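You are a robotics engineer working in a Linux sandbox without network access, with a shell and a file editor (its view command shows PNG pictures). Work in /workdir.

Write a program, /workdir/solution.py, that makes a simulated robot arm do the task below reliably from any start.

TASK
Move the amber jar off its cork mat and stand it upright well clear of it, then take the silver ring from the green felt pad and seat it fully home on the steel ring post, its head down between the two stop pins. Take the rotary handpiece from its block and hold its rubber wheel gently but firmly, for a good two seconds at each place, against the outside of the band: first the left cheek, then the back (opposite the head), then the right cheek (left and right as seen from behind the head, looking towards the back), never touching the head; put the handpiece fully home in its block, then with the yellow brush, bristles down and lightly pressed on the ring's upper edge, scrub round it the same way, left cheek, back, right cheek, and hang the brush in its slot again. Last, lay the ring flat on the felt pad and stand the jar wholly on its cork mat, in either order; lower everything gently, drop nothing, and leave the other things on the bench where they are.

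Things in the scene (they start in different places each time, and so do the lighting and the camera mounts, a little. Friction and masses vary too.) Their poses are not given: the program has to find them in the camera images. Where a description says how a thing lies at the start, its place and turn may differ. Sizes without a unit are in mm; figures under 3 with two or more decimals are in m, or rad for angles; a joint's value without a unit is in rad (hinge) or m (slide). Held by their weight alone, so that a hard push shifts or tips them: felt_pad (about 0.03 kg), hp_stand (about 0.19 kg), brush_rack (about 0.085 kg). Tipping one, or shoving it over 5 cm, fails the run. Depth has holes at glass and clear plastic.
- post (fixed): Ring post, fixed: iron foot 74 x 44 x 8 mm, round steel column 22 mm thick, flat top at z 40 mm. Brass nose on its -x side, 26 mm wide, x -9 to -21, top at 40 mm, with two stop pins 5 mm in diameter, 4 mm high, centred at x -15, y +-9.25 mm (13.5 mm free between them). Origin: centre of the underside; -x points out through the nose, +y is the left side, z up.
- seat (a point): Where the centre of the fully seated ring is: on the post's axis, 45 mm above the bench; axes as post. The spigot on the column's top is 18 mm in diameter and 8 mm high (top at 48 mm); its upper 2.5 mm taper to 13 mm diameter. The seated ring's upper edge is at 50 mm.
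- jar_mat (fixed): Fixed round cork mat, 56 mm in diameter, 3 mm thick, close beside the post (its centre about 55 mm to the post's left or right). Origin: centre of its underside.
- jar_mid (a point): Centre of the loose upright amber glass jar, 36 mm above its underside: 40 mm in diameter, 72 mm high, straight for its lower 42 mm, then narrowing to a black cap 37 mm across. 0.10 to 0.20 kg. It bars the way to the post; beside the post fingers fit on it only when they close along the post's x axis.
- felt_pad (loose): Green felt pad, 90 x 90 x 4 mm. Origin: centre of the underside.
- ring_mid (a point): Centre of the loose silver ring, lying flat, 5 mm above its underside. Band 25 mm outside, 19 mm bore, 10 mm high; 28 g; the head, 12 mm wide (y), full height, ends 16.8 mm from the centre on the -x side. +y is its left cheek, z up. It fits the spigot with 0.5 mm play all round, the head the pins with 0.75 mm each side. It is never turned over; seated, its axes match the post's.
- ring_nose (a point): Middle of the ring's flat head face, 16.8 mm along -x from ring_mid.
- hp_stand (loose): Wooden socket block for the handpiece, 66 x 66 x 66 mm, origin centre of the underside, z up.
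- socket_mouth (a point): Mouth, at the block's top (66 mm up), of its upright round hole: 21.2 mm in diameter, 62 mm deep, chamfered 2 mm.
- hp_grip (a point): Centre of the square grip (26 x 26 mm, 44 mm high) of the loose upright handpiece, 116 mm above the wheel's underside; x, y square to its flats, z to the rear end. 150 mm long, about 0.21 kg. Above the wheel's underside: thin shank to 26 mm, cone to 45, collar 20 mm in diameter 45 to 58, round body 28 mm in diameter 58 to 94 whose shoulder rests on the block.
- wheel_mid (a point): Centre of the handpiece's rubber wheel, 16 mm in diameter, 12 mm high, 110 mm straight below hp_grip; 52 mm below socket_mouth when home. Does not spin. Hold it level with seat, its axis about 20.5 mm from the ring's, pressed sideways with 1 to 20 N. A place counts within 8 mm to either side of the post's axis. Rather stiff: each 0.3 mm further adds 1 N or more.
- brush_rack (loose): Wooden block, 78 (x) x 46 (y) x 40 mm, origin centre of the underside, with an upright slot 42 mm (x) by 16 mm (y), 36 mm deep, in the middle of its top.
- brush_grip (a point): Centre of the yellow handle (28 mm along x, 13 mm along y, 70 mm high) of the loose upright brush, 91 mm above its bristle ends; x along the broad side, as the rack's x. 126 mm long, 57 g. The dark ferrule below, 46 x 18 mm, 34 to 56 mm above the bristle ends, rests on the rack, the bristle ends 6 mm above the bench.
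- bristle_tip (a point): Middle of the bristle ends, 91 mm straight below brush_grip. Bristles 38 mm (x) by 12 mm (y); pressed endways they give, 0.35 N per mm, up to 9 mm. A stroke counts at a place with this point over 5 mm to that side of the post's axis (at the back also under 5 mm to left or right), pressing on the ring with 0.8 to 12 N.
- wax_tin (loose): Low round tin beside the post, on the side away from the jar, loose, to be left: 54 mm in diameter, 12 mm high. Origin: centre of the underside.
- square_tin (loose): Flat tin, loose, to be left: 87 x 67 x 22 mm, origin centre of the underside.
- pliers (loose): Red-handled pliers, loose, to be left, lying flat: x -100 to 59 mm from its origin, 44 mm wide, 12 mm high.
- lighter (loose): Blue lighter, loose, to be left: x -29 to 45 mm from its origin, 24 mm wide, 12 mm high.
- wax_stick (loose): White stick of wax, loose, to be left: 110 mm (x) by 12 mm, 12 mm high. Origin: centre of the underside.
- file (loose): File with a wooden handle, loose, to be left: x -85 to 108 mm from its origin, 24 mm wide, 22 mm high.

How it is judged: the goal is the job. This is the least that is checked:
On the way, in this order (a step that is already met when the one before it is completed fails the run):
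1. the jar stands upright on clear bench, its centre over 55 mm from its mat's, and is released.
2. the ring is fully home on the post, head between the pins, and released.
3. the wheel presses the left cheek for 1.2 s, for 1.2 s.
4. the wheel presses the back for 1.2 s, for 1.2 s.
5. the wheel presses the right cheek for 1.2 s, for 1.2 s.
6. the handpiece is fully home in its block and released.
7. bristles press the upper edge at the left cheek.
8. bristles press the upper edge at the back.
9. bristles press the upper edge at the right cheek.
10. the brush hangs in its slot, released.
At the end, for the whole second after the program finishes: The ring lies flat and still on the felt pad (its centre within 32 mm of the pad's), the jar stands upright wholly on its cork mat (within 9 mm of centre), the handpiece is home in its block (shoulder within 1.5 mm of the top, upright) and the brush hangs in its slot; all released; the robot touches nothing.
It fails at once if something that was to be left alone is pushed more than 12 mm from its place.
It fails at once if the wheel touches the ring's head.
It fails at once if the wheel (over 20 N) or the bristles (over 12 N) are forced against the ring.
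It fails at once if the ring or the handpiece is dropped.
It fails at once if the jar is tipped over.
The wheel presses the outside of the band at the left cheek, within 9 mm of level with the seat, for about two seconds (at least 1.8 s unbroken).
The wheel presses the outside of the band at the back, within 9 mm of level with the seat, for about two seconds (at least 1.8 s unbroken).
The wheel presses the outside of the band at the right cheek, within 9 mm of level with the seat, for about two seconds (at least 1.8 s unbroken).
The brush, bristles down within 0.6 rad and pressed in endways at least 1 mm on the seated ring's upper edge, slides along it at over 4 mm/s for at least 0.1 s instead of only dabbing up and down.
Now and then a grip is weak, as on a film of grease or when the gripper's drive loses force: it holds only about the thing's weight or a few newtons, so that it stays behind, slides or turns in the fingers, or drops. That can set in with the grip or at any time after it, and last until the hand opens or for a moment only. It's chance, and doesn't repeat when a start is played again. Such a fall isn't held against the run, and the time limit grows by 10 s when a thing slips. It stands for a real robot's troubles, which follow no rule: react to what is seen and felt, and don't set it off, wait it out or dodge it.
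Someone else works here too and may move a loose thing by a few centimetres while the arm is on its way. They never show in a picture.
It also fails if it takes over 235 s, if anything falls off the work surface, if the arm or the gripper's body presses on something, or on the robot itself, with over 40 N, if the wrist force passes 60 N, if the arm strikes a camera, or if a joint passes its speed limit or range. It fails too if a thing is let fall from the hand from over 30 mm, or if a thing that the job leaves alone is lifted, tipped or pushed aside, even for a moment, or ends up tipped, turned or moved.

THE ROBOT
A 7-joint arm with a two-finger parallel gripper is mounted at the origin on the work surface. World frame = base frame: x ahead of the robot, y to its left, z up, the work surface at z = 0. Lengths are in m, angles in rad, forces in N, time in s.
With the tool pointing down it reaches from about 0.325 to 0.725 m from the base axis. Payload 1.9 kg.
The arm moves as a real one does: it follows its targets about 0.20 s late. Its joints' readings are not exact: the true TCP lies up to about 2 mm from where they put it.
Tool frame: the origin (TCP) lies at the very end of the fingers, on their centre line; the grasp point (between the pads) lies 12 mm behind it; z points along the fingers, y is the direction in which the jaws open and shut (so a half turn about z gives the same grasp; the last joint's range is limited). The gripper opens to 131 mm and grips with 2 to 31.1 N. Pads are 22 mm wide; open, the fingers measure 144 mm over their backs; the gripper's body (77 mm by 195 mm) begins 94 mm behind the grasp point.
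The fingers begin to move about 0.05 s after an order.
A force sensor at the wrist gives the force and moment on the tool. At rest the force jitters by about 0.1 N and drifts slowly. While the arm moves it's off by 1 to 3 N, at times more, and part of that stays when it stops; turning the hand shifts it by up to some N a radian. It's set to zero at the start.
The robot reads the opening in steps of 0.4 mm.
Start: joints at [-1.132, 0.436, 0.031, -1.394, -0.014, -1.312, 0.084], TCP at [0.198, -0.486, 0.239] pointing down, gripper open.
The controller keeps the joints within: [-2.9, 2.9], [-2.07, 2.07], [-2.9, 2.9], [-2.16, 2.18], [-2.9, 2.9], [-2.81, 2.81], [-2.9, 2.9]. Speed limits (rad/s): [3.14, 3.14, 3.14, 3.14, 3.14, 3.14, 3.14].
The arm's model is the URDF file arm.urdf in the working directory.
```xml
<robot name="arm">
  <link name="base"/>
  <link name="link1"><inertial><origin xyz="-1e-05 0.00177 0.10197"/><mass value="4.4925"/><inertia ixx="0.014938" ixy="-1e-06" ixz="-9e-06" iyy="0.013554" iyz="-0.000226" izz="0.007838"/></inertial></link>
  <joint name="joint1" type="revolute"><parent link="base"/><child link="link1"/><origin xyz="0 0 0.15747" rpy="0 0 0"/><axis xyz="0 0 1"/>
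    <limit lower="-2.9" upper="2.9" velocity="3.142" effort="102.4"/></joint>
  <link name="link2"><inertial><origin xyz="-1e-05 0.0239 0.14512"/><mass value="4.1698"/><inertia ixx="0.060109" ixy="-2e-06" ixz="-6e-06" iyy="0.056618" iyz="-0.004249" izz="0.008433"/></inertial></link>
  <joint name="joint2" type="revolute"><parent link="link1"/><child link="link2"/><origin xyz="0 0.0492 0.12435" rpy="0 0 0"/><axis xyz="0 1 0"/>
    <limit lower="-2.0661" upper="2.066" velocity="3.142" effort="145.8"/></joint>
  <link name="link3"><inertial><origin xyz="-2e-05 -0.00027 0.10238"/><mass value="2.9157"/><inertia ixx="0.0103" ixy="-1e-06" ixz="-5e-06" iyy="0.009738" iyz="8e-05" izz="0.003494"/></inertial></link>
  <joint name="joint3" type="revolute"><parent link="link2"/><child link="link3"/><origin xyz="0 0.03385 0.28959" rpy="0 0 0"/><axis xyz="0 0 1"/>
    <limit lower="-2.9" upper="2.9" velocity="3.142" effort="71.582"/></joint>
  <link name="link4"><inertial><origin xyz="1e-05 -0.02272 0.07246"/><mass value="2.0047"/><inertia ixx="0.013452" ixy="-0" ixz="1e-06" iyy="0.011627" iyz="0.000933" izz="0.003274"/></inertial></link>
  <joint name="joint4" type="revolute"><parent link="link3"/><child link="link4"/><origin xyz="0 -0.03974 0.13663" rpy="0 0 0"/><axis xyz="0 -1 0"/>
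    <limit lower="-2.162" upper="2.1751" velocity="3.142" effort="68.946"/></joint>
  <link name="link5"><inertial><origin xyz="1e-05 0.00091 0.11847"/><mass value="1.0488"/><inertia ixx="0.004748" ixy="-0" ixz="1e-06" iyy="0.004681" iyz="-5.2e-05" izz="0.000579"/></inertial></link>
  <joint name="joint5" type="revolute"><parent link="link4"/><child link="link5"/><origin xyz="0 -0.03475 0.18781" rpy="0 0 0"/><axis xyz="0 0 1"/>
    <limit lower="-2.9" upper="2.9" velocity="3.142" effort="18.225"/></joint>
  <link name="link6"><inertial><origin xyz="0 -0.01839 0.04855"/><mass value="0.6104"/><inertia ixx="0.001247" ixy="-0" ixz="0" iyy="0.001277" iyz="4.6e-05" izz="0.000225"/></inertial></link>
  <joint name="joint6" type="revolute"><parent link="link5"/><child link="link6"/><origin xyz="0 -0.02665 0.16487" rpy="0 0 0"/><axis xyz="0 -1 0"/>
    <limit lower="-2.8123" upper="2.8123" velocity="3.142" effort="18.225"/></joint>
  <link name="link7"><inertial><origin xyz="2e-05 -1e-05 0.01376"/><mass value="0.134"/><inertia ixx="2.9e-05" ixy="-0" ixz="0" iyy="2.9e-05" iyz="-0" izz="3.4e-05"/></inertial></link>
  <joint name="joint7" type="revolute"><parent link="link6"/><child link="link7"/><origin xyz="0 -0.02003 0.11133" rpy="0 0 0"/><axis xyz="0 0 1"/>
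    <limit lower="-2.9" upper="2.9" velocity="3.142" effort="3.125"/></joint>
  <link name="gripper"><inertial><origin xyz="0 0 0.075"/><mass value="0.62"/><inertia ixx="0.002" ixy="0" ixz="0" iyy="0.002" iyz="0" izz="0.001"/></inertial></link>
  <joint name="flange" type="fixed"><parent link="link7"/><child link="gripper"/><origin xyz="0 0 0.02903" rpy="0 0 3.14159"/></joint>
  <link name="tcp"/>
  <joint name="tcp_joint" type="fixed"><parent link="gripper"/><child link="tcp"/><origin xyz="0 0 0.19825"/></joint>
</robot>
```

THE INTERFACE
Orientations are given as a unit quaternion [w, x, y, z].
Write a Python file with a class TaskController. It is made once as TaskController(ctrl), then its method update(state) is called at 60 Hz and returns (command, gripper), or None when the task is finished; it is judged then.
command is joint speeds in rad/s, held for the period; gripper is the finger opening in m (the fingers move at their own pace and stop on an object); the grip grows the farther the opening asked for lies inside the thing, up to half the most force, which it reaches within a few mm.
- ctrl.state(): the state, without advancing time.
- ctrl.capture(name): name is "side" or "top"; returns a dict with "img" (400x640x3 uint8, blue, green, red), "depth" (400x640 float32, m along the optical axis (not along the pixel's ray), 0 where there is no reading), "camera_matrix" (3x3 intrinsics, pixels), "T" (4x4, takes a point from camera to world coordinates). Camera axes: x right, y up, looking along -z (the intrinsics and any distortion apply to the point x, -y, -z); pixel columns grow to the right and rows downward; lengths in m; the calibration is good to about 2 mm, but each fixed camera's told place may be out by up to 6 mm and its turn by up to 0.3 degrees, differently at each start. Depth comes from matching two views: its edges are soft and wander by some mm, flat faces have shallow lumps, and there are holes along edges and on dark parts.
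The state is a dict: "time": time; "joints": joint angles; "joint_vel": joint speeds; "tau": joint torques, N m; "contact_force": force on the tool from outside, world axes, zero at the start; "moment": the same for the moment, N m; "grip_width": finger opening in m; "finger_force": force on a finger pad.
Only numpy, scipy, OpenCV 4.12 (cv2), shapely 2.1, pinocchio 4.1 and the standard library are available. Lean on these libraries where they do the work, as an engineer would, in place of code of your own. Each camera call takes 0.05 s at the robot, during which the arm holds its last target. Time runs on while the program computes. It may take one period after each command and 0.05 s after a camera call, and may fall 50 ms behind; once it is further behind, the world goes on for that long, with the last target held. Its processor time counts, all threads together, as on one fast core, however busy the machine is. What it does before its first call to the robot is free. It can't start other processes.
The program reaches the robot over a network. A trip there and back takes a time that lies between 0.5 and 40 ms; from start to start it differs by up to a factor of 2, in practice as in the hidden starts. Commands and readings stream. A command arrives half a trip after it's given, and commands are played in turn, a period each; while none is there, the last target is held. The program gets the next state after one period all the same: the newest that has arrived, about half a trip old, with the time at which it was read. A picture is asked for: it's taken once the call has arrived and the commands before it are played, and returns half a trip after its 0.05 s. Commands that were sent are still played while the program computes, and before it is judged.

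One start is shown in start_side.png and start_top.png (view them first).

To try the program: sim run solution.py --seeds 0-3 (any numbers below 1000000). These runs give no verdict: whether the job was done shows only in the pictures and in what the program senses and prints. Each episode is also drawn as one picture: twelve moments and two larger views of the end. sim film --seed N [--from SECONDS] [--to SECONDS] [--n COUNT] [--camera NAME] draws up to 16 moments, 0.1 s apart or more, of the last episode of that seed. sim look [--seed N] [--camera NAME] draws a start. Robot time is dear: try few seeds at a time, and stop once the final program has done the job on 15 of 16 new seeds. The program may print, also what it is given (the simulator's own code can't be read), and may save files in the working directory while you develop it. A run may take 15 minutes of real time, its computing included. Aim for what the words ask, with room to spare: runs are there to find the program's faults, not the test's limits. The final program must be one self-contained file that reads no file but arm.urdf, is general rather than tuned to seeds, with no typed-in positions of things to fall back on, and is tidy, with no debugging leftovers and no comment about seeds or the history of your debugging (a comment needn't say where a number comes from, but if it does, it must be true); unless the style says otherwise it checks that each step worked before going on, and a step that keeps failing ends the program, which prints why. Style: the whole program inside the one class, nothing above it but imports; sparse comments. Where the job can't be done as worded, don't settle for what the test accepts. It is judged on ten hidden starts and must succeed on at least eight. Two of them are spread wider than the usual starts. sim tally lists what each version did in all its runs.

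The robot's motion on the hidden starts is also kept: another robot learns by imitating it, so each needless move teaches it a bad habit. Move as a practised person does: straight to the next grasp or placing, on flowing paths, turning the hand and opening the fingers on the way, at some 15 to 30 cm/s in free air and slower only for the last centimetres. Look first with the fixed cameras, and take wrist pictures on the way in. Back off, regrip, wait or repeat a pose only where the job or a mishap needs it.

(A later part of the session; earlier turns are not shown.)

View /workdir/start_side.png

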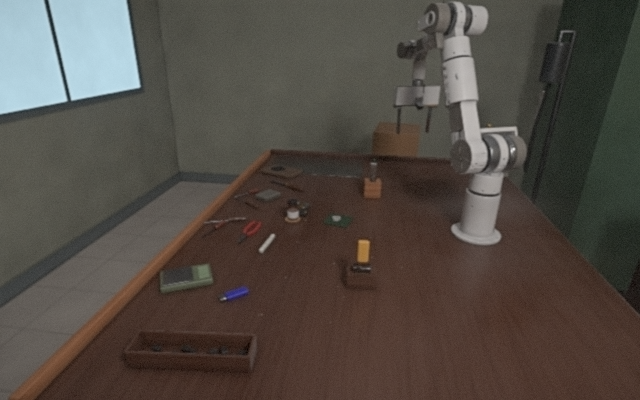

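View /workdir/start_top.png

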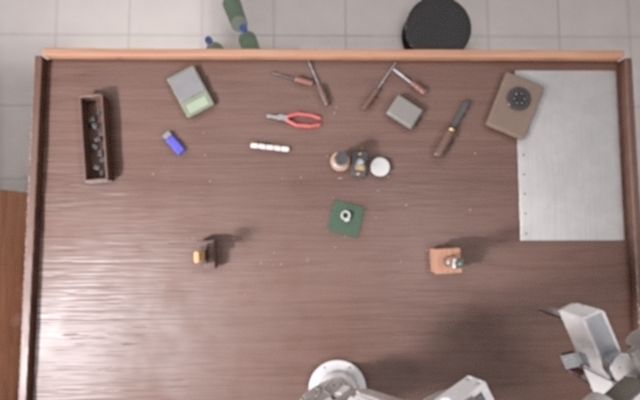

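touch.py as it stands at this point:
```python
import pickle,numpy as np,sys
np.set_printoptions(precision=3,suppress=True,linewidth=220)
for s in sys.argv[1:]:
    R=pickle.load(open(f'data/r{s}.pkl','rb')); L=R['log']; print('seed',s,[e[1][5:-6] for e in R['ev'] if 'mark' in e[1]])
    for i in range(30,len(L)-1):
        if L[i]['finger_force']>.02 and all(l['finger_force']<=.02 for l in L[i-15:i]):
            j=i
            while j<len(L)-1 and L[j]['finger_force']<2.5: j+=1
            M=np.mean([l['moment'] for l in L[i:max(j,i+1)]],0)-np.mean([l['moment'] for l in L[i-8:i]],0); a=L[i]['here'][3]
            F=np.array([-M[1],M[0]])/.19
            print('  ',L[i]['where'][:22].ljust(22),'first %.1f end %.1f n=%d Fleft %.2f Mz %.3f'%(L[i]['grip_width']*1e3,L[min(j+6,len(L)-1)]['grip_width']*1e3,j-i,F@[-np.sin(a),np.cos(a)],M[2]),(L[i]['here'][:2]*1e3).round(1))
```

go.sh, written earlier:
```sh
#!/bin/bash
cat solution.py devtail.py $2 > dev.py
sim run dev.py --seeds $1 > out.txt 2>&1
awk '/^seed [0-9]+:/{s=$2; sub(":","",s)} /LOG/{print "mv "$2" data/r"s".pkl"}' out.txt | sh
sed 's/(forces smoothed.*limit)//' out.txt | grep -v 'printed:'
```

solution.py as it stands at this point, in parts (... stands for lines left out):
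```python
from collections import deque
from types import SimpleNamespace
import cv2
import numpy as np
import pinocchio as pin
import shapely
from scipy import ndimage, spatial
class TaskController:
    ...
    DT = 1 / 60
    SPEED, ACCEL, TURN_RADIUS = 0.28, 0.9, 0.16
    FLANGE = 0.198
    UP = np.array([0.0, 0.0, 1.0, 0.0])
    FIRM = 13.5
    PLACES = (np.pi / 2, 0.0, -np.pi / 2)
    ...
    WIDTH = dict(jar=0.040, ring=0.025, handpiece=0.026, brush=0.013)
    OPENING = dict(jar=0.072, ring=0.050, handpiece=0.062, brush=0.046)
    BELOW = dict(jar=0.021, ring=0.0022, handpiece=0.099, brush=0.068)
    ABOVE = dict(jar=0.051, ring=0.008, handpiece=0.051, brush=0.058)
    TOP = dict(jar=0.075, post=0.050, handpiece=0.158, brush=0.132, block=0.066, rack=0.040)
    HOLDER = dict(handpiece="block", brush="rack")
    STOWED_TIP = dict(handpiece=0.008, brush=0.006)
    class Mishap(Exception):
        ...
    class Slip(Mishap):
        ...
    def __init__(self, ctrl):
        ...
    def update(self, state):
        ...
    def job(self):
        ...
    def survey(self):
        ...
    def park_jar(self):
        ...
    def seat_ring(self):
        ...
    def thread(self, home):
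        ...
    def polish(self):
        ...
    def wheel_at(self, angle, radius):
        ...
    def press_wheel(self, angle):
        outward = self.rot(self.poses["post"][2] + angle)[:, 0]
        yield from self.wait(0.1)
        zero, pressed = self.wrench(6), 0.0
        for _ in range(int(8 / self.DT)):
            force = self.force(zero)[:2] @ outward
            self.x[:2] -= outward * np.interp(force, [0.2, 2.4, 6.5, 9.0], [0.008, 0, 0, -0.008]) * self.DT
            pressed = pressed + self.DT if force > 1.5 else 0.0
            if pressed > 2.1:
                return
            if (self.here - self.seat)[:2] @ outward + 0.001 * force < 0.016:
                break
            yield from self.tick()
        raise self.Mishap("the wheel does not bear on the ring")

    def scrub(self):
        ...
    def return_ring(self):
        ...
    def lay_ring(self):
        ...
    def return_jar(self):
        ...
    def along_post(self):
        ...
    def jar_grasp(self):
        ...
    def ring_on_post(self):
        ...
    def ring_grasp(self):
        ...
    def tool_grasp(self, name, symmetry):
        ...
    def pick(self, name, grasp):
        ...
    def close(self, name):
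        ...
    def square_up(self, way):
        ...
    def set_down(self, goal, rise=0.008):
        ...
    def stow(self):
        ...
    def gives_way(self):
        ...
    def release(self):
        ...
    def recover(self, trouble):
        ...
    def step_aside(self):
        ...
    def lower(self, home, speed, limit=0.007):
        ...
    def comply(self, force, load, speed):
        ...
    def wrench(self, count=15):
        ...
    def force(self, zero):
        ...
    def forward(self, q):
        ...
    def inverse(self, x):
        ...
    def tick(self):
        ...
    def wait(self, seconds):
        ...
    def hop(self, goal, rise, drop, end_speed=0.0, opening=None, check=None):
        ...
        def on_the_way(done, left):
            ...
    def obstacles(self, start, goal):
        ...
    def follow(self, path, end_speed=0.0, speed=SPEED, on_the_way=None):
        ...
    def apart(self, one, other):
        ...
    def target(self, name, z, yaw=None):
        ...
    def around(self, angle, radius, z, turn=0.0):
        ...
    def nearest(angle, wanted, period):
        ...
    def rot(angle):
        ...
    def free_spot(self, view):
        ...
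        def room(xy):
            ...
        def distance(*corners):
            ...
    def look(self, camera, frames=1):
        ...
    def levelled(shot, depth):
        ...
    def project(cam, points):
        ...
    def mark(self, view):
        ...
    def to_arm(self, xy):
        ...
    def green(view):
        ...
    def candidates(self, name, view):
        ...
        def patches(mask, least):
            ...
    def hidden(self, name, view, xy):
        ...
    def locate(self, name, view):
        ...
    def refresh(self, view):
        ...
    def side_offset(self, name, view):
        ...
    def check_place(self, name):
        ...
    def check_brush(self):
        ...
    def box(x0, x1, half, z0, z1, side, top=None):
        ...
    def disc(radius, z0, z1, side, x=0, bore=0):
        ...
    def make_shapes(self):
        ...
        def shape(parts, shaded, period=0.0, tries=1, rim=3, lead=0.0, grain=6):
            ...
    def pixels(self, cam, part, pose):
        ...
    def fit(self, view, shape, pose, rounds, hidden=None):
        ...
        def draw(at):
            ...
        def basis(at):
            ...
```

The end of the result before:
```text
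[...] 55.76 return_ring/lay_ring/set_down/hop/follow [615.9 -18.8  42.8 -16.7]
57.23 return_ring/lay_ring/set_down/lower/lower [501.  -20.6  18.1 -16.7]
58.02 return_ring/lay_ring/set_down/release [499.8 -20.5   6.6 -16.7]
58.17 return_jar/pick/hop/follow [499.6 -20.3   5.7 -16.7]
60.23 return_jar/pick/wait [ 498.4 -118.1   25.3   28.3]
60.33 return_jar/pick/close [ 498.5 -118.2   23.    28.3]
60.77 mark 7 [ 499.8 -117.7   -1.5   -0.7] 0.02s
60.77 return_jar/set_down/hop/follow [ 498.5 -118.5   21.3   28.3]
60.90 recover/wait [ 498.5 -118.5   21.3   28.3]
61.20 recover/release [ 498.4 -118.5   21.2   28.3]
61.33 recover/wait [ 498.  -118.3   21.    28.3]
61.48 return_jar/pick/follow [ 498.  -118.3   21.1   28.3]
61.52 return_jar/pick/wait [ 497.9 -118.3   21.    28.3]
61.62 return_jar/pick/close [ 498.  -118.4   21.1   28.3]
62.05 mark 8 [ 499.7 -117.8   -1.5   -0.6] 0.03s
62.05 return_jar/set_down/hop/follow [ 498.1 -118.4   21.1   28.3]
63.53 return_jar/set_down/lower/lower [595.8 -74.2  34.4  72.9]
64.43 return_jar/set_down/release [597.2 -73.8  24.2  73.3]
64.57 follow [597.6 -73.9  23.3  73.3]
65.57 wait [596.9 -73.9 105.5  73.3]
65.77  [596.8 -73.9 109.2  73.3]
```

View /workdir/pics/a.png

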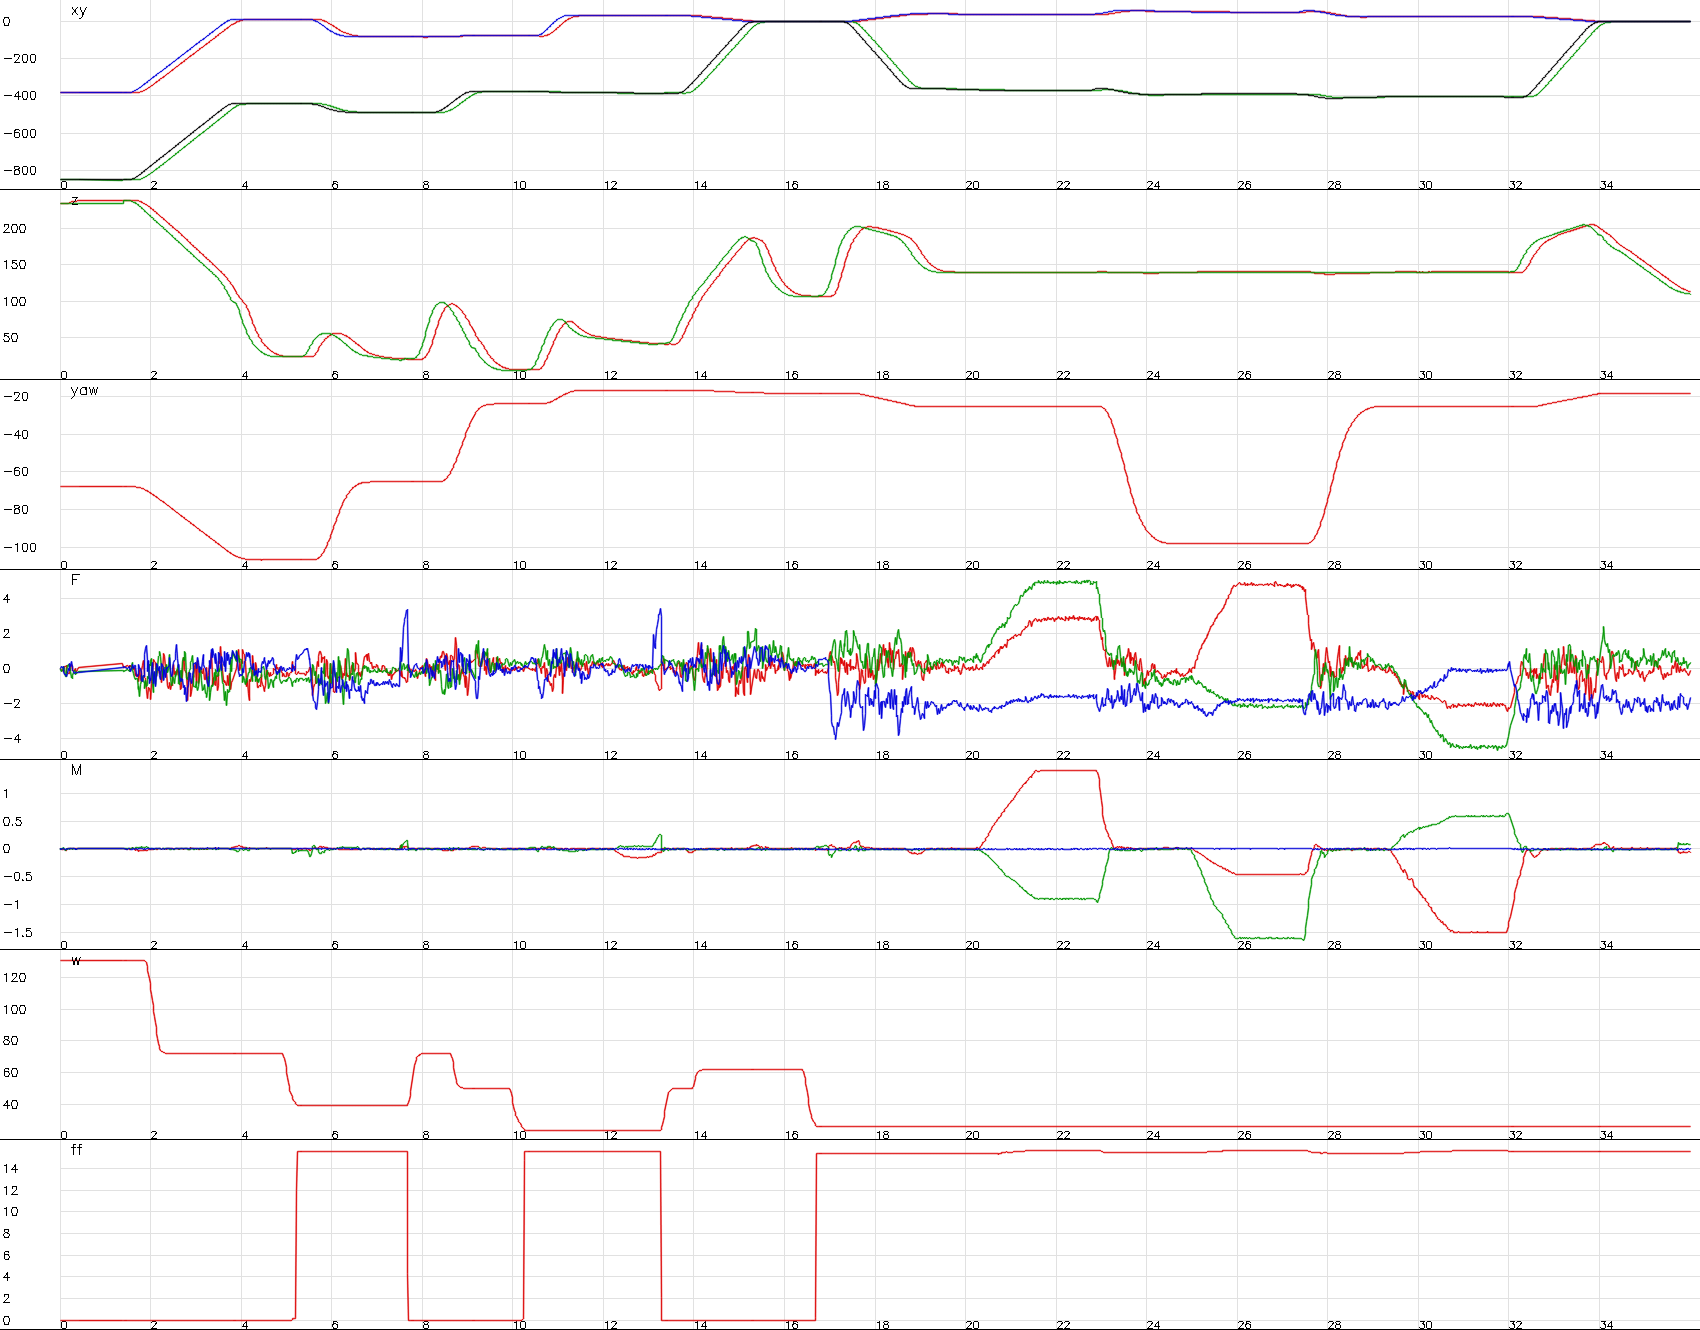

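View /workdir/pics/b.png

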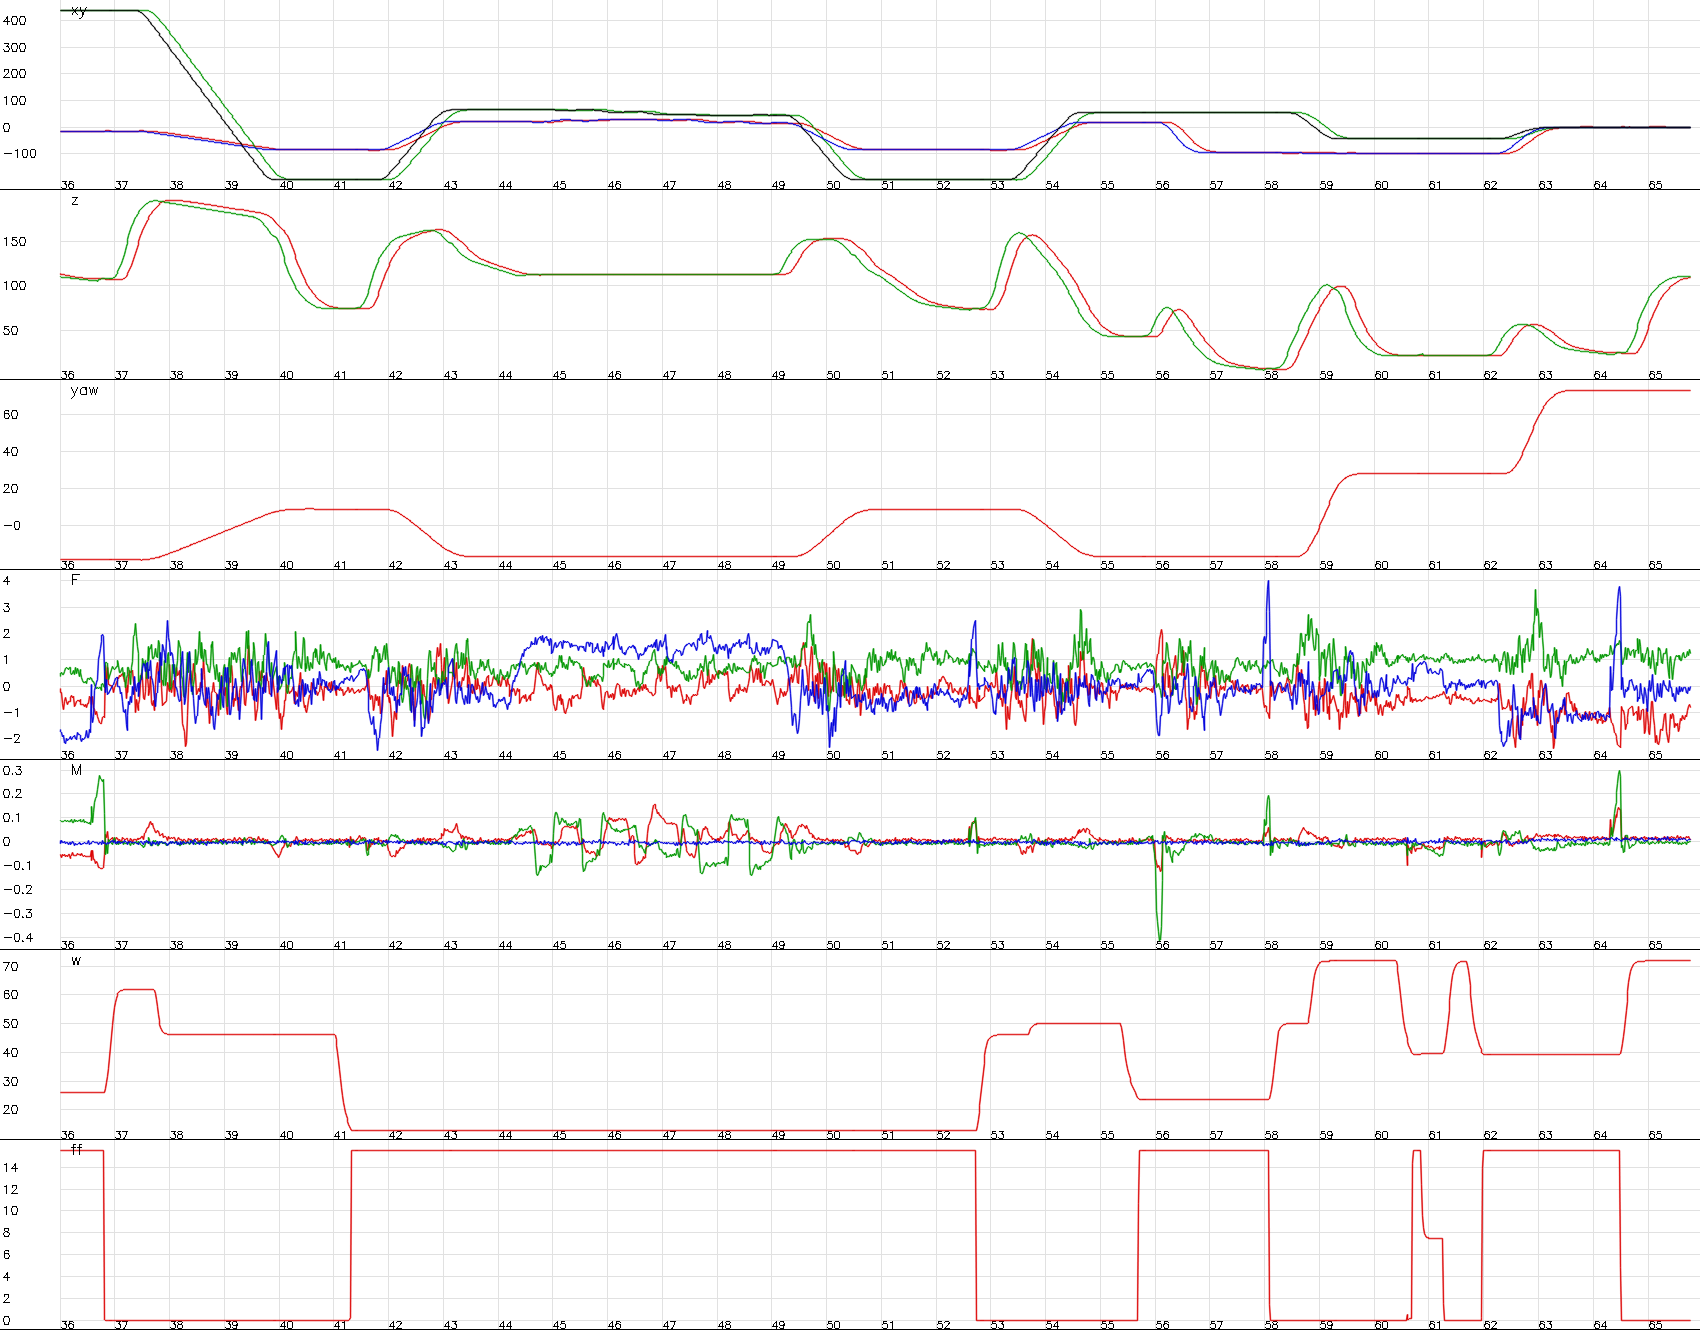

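```bash
cd /workdir; sed -i 's/\[0.2, 2.4, 6.5, 9.0\], \[0.008, 0, 0, -0.008\]/[0.15, 0.4, 2.2, 6.5, 9.0], [0.01, 0.005, 0, 0, -0.008]/' solution.py; ./go.sh 4-9 | grep -v drawn | sed 's/array//; s/, dtype=float32//'; python3 touch.py 4 5 6 7 8 9
```

```text
seed 4: ran (73.55 s, 1.05 s of it while the program computed)
  peaks : {'wrist_N': 5.69, 'joint_speed': 0.55}
    SIDE jar (([2.8, 2.4]), 40, 39)
    park_jar at 5.6 s: the grip on the jar gave way
    park_jar at 7.0 s: the grip on the jar gave way
    SIDE ring (([-1.3,  0.3]), 26, 23)
    MOVED 16.7 jar [-2.9  4.5 51.3]
    SIDE handpiece (([-0.4,  1.7]), 131, 118)
    SIDE block (([-2.3, -3.3]), 253, 251)
    SIDE brush (([-0. ,  2.5]), 37, 32)
    SIDE rack (([-0.3,  4.4]), 71, 83)
    return_ring at 59.7 s: the grip on the ring gave way
    return_jar at 63.5 s: cannot find the jar
    SIDE jar (([ 4. , -2.2]), 40, 32)
    LOG data/run_3777929.pkl t=72.1 j 0.1 | SEAT 0.4 1.5s [ 0.1 -0.7  0. ] | h 0.5 | b 0.2 | r 0.3 | j 0.4
    WEAK 5.58-5.89 jar park_jar/set_down/hop/follow ff 3.8
    WEAK 6.92-7.23 jar park_jar/set_down/hop/follow ff 5.1
    WEAK 59.65-59.97 ring return_ring/lay_ring/set_down/hop/follow ff 1.2
seed 5: ran (66.6 s, 1.12 s of it while the program computed)
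  peaks : {'wrist_N': 5.58, 'joint_speed': 0.55}
    SIDE jar (([1.1, 0. ]), 58, 55)
    SIDE ring (([-0.2, -0.2]), 33, 30)
    SIDE handpiece (([3.9, 0.8]), 58, 53)
    SIDE block (([-4.6,  3. ]), 135, 132)
    SIDE brush (([-2.5,  0. ]), 87, 89)
    SIDE rack (([8.2, 0. ]), 163, 209)
    SIDE jar (([-0.5,  0.5]), 58, 62)
    LOG data/run_3451848.pkl t=65.1 j 0.1 | SEAT 0.4 1.6s [ 0.2 -0.1  0. ] | SQ 28.9>26.0 way 1 turn 9 | h 0.3 | b 0.2 | r 0.3 | j 0.3
seed 6: ran (67.88 s, 0.9 s of it while the program computed)
  peaks : {'wrist_N': 5.58, 'joint_speed': 0.55}
    SIDE jar (([-0.1, -1.4]), 61, 41)
    SIDE ring (([0.3, 0.3]), 36, 37)
    SIDE handpiece (([-0.6, -0.9]), 109, 110)
    SIDE block (([ 2.4, -1.1]), 270, 277)
    SIDE brush (([-0.6, -2.8]), 40, 41)
    SIDE rack (([-2.3, -1.7]), 78, 79)
    SIDE jar (([-1.7,  4.8]), 61, 34)
    LOG data/run_3627450.pkl t=66.5 j 0.5 | SEAT 0.3 1.5s [-0.  -0.1  0. ] | SQ 30.6>26.8 way -1 turn 11 | h 0.1 | b 0.2 | r 0.3 | j 0.2
seed 7: ran (67.87 s, 0.9 s of it while the program computed)
  peaks : {'wrist_N': 5.57, 'joint_speed': 0.55}
    SIDE jar (([1.8, 0.4]), 52, 47)
    SIDE ring (([-0.1,  0.2]), 28, 27)
    SIDE handpiece (([-2.5, -0.9]), 108, 122)
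    MOVED 16.5 jar [-3.1  3.5 76.2]
    polish at 16.7 s: the grip on the handpiece gave way
    SIDE block (([ 0.2, -2.5]), 233, 215)
    SIDE brush (([ 1.5, -2.9]), 41, 37)
    scrub at 40.6 s: the grip on the brush gave way
    SIDE rack (([-4.3, -1.6]), 74, 79)
    SIDE jar (([ 0.3, -3.6]), 52, 35)
    LOG data/run_3441521.pkl t=66.5 j 0.5 | SEAT 0.3 1.6s [ 0.5 -0.3  0. ] | h 0.5 | b 0.2 | r 0.3 | j 0.2
    WEAK 16.66-16.96 handpiece polish/hop/follow ff 6.8
    WEAK 40.59-40.91 brush scrub/hop/follow ff 3.9
seed 8: ran (64.21 s, 0.91 s of it while the program computed)
  peaks : {'wrist_N': 5.52, 'joint_speed': 0.55}
    SIDE jar (([-1. , -0.2]), 41, 48)
    SIDE ring None
    SIDE handpiece (([-0.3, -0.6]), 113, 98)
    SIDE block (([-5.6, -2.6]), 215, 238)
    SIDE brush (([0. , 0.4]), 45, 40)
    SIDE rack (([ 4.8, -0.3]), 87, 98)
    SIDE jar (([ 0.6, -9.5]), 41, 58)
    LOG data/run_3771888.pkl t=62.8 j 0.1 | SEAT 0.4 1.6s [ 0.3 -0.1 -0. ] | h 0.4 | b 0.2 | r 0.3 | j 0.3
seed 9: ran (68.46 s, 0.99 s of it while the program computed)
  peaks : {'wrist_N': 5.32, 'joint_speed': 0.56}
    SIDE jar (([ 0.5, -3.6]), 41, 52)
    SIDE ring None
    SIDE handpiece (([-1.5,  0.5]), 117, 96)
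    SIDE block (([-1.8, -2.3]), 218, 221)
    SIDE brush (([-4. ,  0.3]), 30, 39)
    SIDE rack (([-0.2,  1.5]), 75, 73)
    SIDE jar (([2.9, 0.1]), 41, 37)
    LOG data/run_3757064.pkl t=67.0 j 0.3 | SEAT 0.3 1.6s [ 0.1 -0.1 -0. ] | SQ 28.9>26.0 way 1 turn -8 | h 1.6 | b 0.3 | r 0.3 | j 0.4
6 run
seed 4 ['1 [ 194.9 -478.9    2.7   -5.4]', '2 [ 641.2 -134.2    4.3   -0.8]', '3 [ 641.4 -133.4    3.8   -1.5]', '4 [ 641.6 -133.1    3.8   -1.9]', '5 [ 489.3 -108.1    3.6   -2.5]', '6 [ 5.699e+02  2.407e+02  2.000e+00 -4.000e-01]', '7 [ 349.1 -331.7    1.9   -6.1]', '8 [653.4 -72.9   5.1  -3.6]', '9 [653.7 -73.    4.8  -3.5]', '10 [ 581.4 -212.4    3.2   -1. ]']
   park_jar/pick/close    first 42.6 end 39.4 n=4 Fleft 0.77 Mz -0.000 [ 645.6 -135.1]
   park_jar/pick/close    first 41.2 end 39.4 n=3 Fleft -0.44 Mz 0.002 [ 645.2 -135. ]
   park_jar/pick/close    first 39.4 end 39.4 n=1 Fleft -0.28 Mz -0.002 [ 645.4 -135. ]
   seat_ring/pick/close   first 24.3 end 23.6 n=1 Fleft -0.02 Mz -0.001 [ 492.9 -110.7]
   polish/pick/close      first 29.2 end 26.0 n=4 Fleft 0.63 Mz 0.000 [572.  239.8]
   scrub/pick/close       first 16.9 end 13.0 n=5 Fleft -0.13 Mz -0.001 [ 351.  -337.8]
   return_ring/pick/close first 23.9 end 23.6 n=0 Fleft -0.08 Mz 0.001 [658.6 -76.6]
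   return_ring/pick/close first 23.9 end 23.6 n=0 Fleft -0.21 Mz -0.003 [658.5 -76.6]
   return_jar/pick/close  first 41.9 end 39.8 n=3 Fleft -0.45 Mz -0.003 [ 584.7 -213.6]
seed 5 ['1 [ 1.946e+02 -4.846e+02  3.000e+00  3.000e-01]', '2 [6.183e+02 9.210e+01 1.000e-01 5.000e-01]', '3 [4.597e+02 4.140e+01 1.400e+00 3.000e-01]', '4 [ 443.8 -270.1    1.1   -0.8]', '5 [559.4 256.5   1.4  -1.9]', '6 [609.9  39.    3.   -2. ]', '7 [5.072e+02 1.272e+02 7.000e-01 4.000e-01]']
   park_jar/pick/close    first 39.8 end 39.4 n=1 Fleft -0.42 Mz -0.002 [618.5  92.6]
   seat_ring/pick/close   first 23.6 end 23.6 n=0 Fleft -0.05 Mz -0.007 [461.2  41.6]
   polish/pick/close      first 32.4 end 28.9 n=3 Fleft -0.56 Mz 0.005 [ 445.  -270.9]
   polish/pick/square_up/ first 28.2 end 26.0 n=4 Fleft -0.59 Mz 0.002 [ 445.  -270.5]
   scrub/pick/close       first 13.0 end 13.0 n=1 Fleft 0.03 Mz 0.009 [560.8 254.5]
   return_ring/pick/close first 23.9 end 23.6 n=1 Fleft -0.07 Mz -0.000 [613.  37.]
   return_jar/pick/close  first 41.5 end 39.4 n=2 Fleft 0.22 Mz -0.007 [508.1 127.5]
seed 6 ['1 [ 199.1 -478.    -1.5   -6.3]', '2 [546.6 -24.6   3.5  -4.1]', '3 [436.7  75.4   3.2  -2.2]', '4 [384.2 260.5   3.7  -1.6]', '5 [ 405.9 -291.5    1.1   -7.1]', '6 [537.9 -78.5   4.4  -4.9]', '7 [536.2  83.5   4.6  -3. ]']
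   park_jar/pick/close    first 51.0 end 39.4 n=10 Fleft 0.71 Mz -0.003 [550.2 -28.8]
   seat_ring/pick/close   first 23.9 end 23.6 n=0 Fleft -0.13 Mz 0.000 [439.9  73.1]
   polish/pick/close      first 33.1 end 30.6 n=2 Fleft 0.56 Mz -0.003 [388.2 259. ]
   polish/pick/square_up/ first 36.3 end 34.1 n=2 Fleft 0.55 Mz 0.004 [387.9 259. ]
   polish/pick/square_up/ first 27.5 end 26.8 n=1 Fleft -0.36 Mz -0.003 [387.9 258.9]
   scrub/pick/close       first 13.4 end 13.0 n=1 Fleft -0.19 Mz 0.004 [ 407.  -298.6]
   return_ring/pick/close first 25.0 end 23.6 n=2 Fleft 0.04 Mz 0.002 [542.3 -83.4]
   return_jar/pick/close  first 40.1 end 39.8 n=1 Fleft 0.56 Mz 0.006 [540.8  80.6]
seed 7 ['1 [ 1.954e+02 -4.845e+02  2.200e+00  2.000e-01]', '2 [515.9  21.5   4.7   0.6]', '3 [468.9 -87.5   5.4  -0.6]', '4 [450.5 249.7   6.    2.1]', '5 [450.6 250.    6.    1.8]', '6 [ 444.4 -320.8    3.8    1.2]', '7 [ 4.44e+02 -3.20e+02  4.20e+00  4.00e-01]', '8 [526.1  81.6   6.3   0. ]', '9 [574.7 -59.5   6.7   0.8]']
   park_jar/pick/close    first 46.5 end 39.4 n=8 Fleft 0.44 Mz -0.001 [520.9  22. ]
   seat_ring/pick/close   first 26.4 end 23.6 n=4 Fleft 0.09 Mz 0.003 [474.3 -88.1]
   polish/pick/close      first 29.6 end 26.4 n=4 Fleft 0.42 Mz -0.006 [456.7 251.5]
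   polish/pick/close      first 26.0 end 26.0 n=1 Fleft 0.72 Mz -0.002 [456.7 251.7]
   scrub/pick/close       first 13.0 end 13.0 n=1 Fleft 0.03 Mz -0.002 [ 448.2 -319.6]
   scrub/pick/close       first 13.0 end 13.0 n=1 Fleft 0.11 Mz 0.004 [ 448.2 -319.6]
   return_ring/pick/close first 24.3 end 23.6 n=1 Fleft -0.08 Mz 0.001 [532.5  81.6]
   return_jar/pick/close  first 39.8 end 39.4 n=1 Fleft -0.09 Mz 0.003 [581.5 -58.9]
seed 8 ['1 [ 1.979e+02 -4.860e+02 -2.000e-01  1.700e+00]', '2 [ 5.642e+02  9.870e+01 -5.000e-01  2.000e+00]', '3 [440.5 -51.3   0.9   1.9]', '4 [516.  261.9  -0.6   2.7]', '5 [ 458.3 -199.8    1.3    1.4]', '6 [571.6  44.3   0.6   2.6]', '7 [456.   62.5  -1.    3.1]']
   park_jar/pick/close    first 42.2 end 39.4 n=4 Fleft 0.36 Mz -0.001 [563.7 100.7]
   seat_ring/pick/close   first 26.4 end 23.6 n=3 Fleft 0.06 Mz -0.001 [441.4 -49.5]
   polish/pick/close      first 27.8 end 26.0 n=3 Fleft 0.70 Mz -0.002 [515.6 264.4]
   scrub/pick/close       first 13.0 end 13.0 n=1 Fleft 0.10 Mz 0.000 [ 459.7 -198.5]
   return_ring/pick/close first 25.0 end 23.6 n=2 Fleft 0.03 Mz -0.003 [572.3  46.9]
   return_jar/pick/close  first 39.8 end 39.4 n=1 Fleft -0.22 Mz 0.002 [455.   65.6]
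seed 9 ['1 [ 202.3 -481.2   -4.7   -3.2]', '2 [569.  -18.5  -5.   -3.7]', '3 [465.3 -82.8  -4.1  -3. ]', '4 [518.5 271.7  -5.3  -2.7]', '5 [ 355.8 -327.7   -5.9   -3.9]', '6 [576.4 -78.4  -4.5  -2.5]', '7 [470.2  14.3  -5.1  -2.7]']
   park_jar/pick/close    first 42.2 end 39.4 n=4 Fleft 0.49 Mz -0.006 [563.9 -22.4]
   seat_ring/pick/close   first 24.3 end 23.6 n=1 Fleft -0.10 Mz -0.001 [461.3 -85.8]
   polish/pick/close      first 31.0 end 28.9 n=2 Fleft 0.30 Mz -0.003 [513.3 269. ]
   polish/pick/square_up/ first 33.1 end 31.7 n=2 Fleft 0.38 Mz -0.005 [513.2 268.8]
   polish/pick/square_up/ first 26.4 end 26.0 n=1 Fleft 0.33 Mz -0.002 [513.2 268.8]
   scrub/pick/close       first 15.5 end 13.0 n=3 Fleft -0.17 Mz -0.000 [ 350.  -331.6]
   return_ring/pick/close first 23.9 end 23.6 n=1 Fleft 0.07 Mz 0.003 [571.9 -81. ]
   return_jar/pick/close  first 41.5 end 39.4 n=3 Fleft -0.21 Mz -0.006 [465.3  11.6]
```

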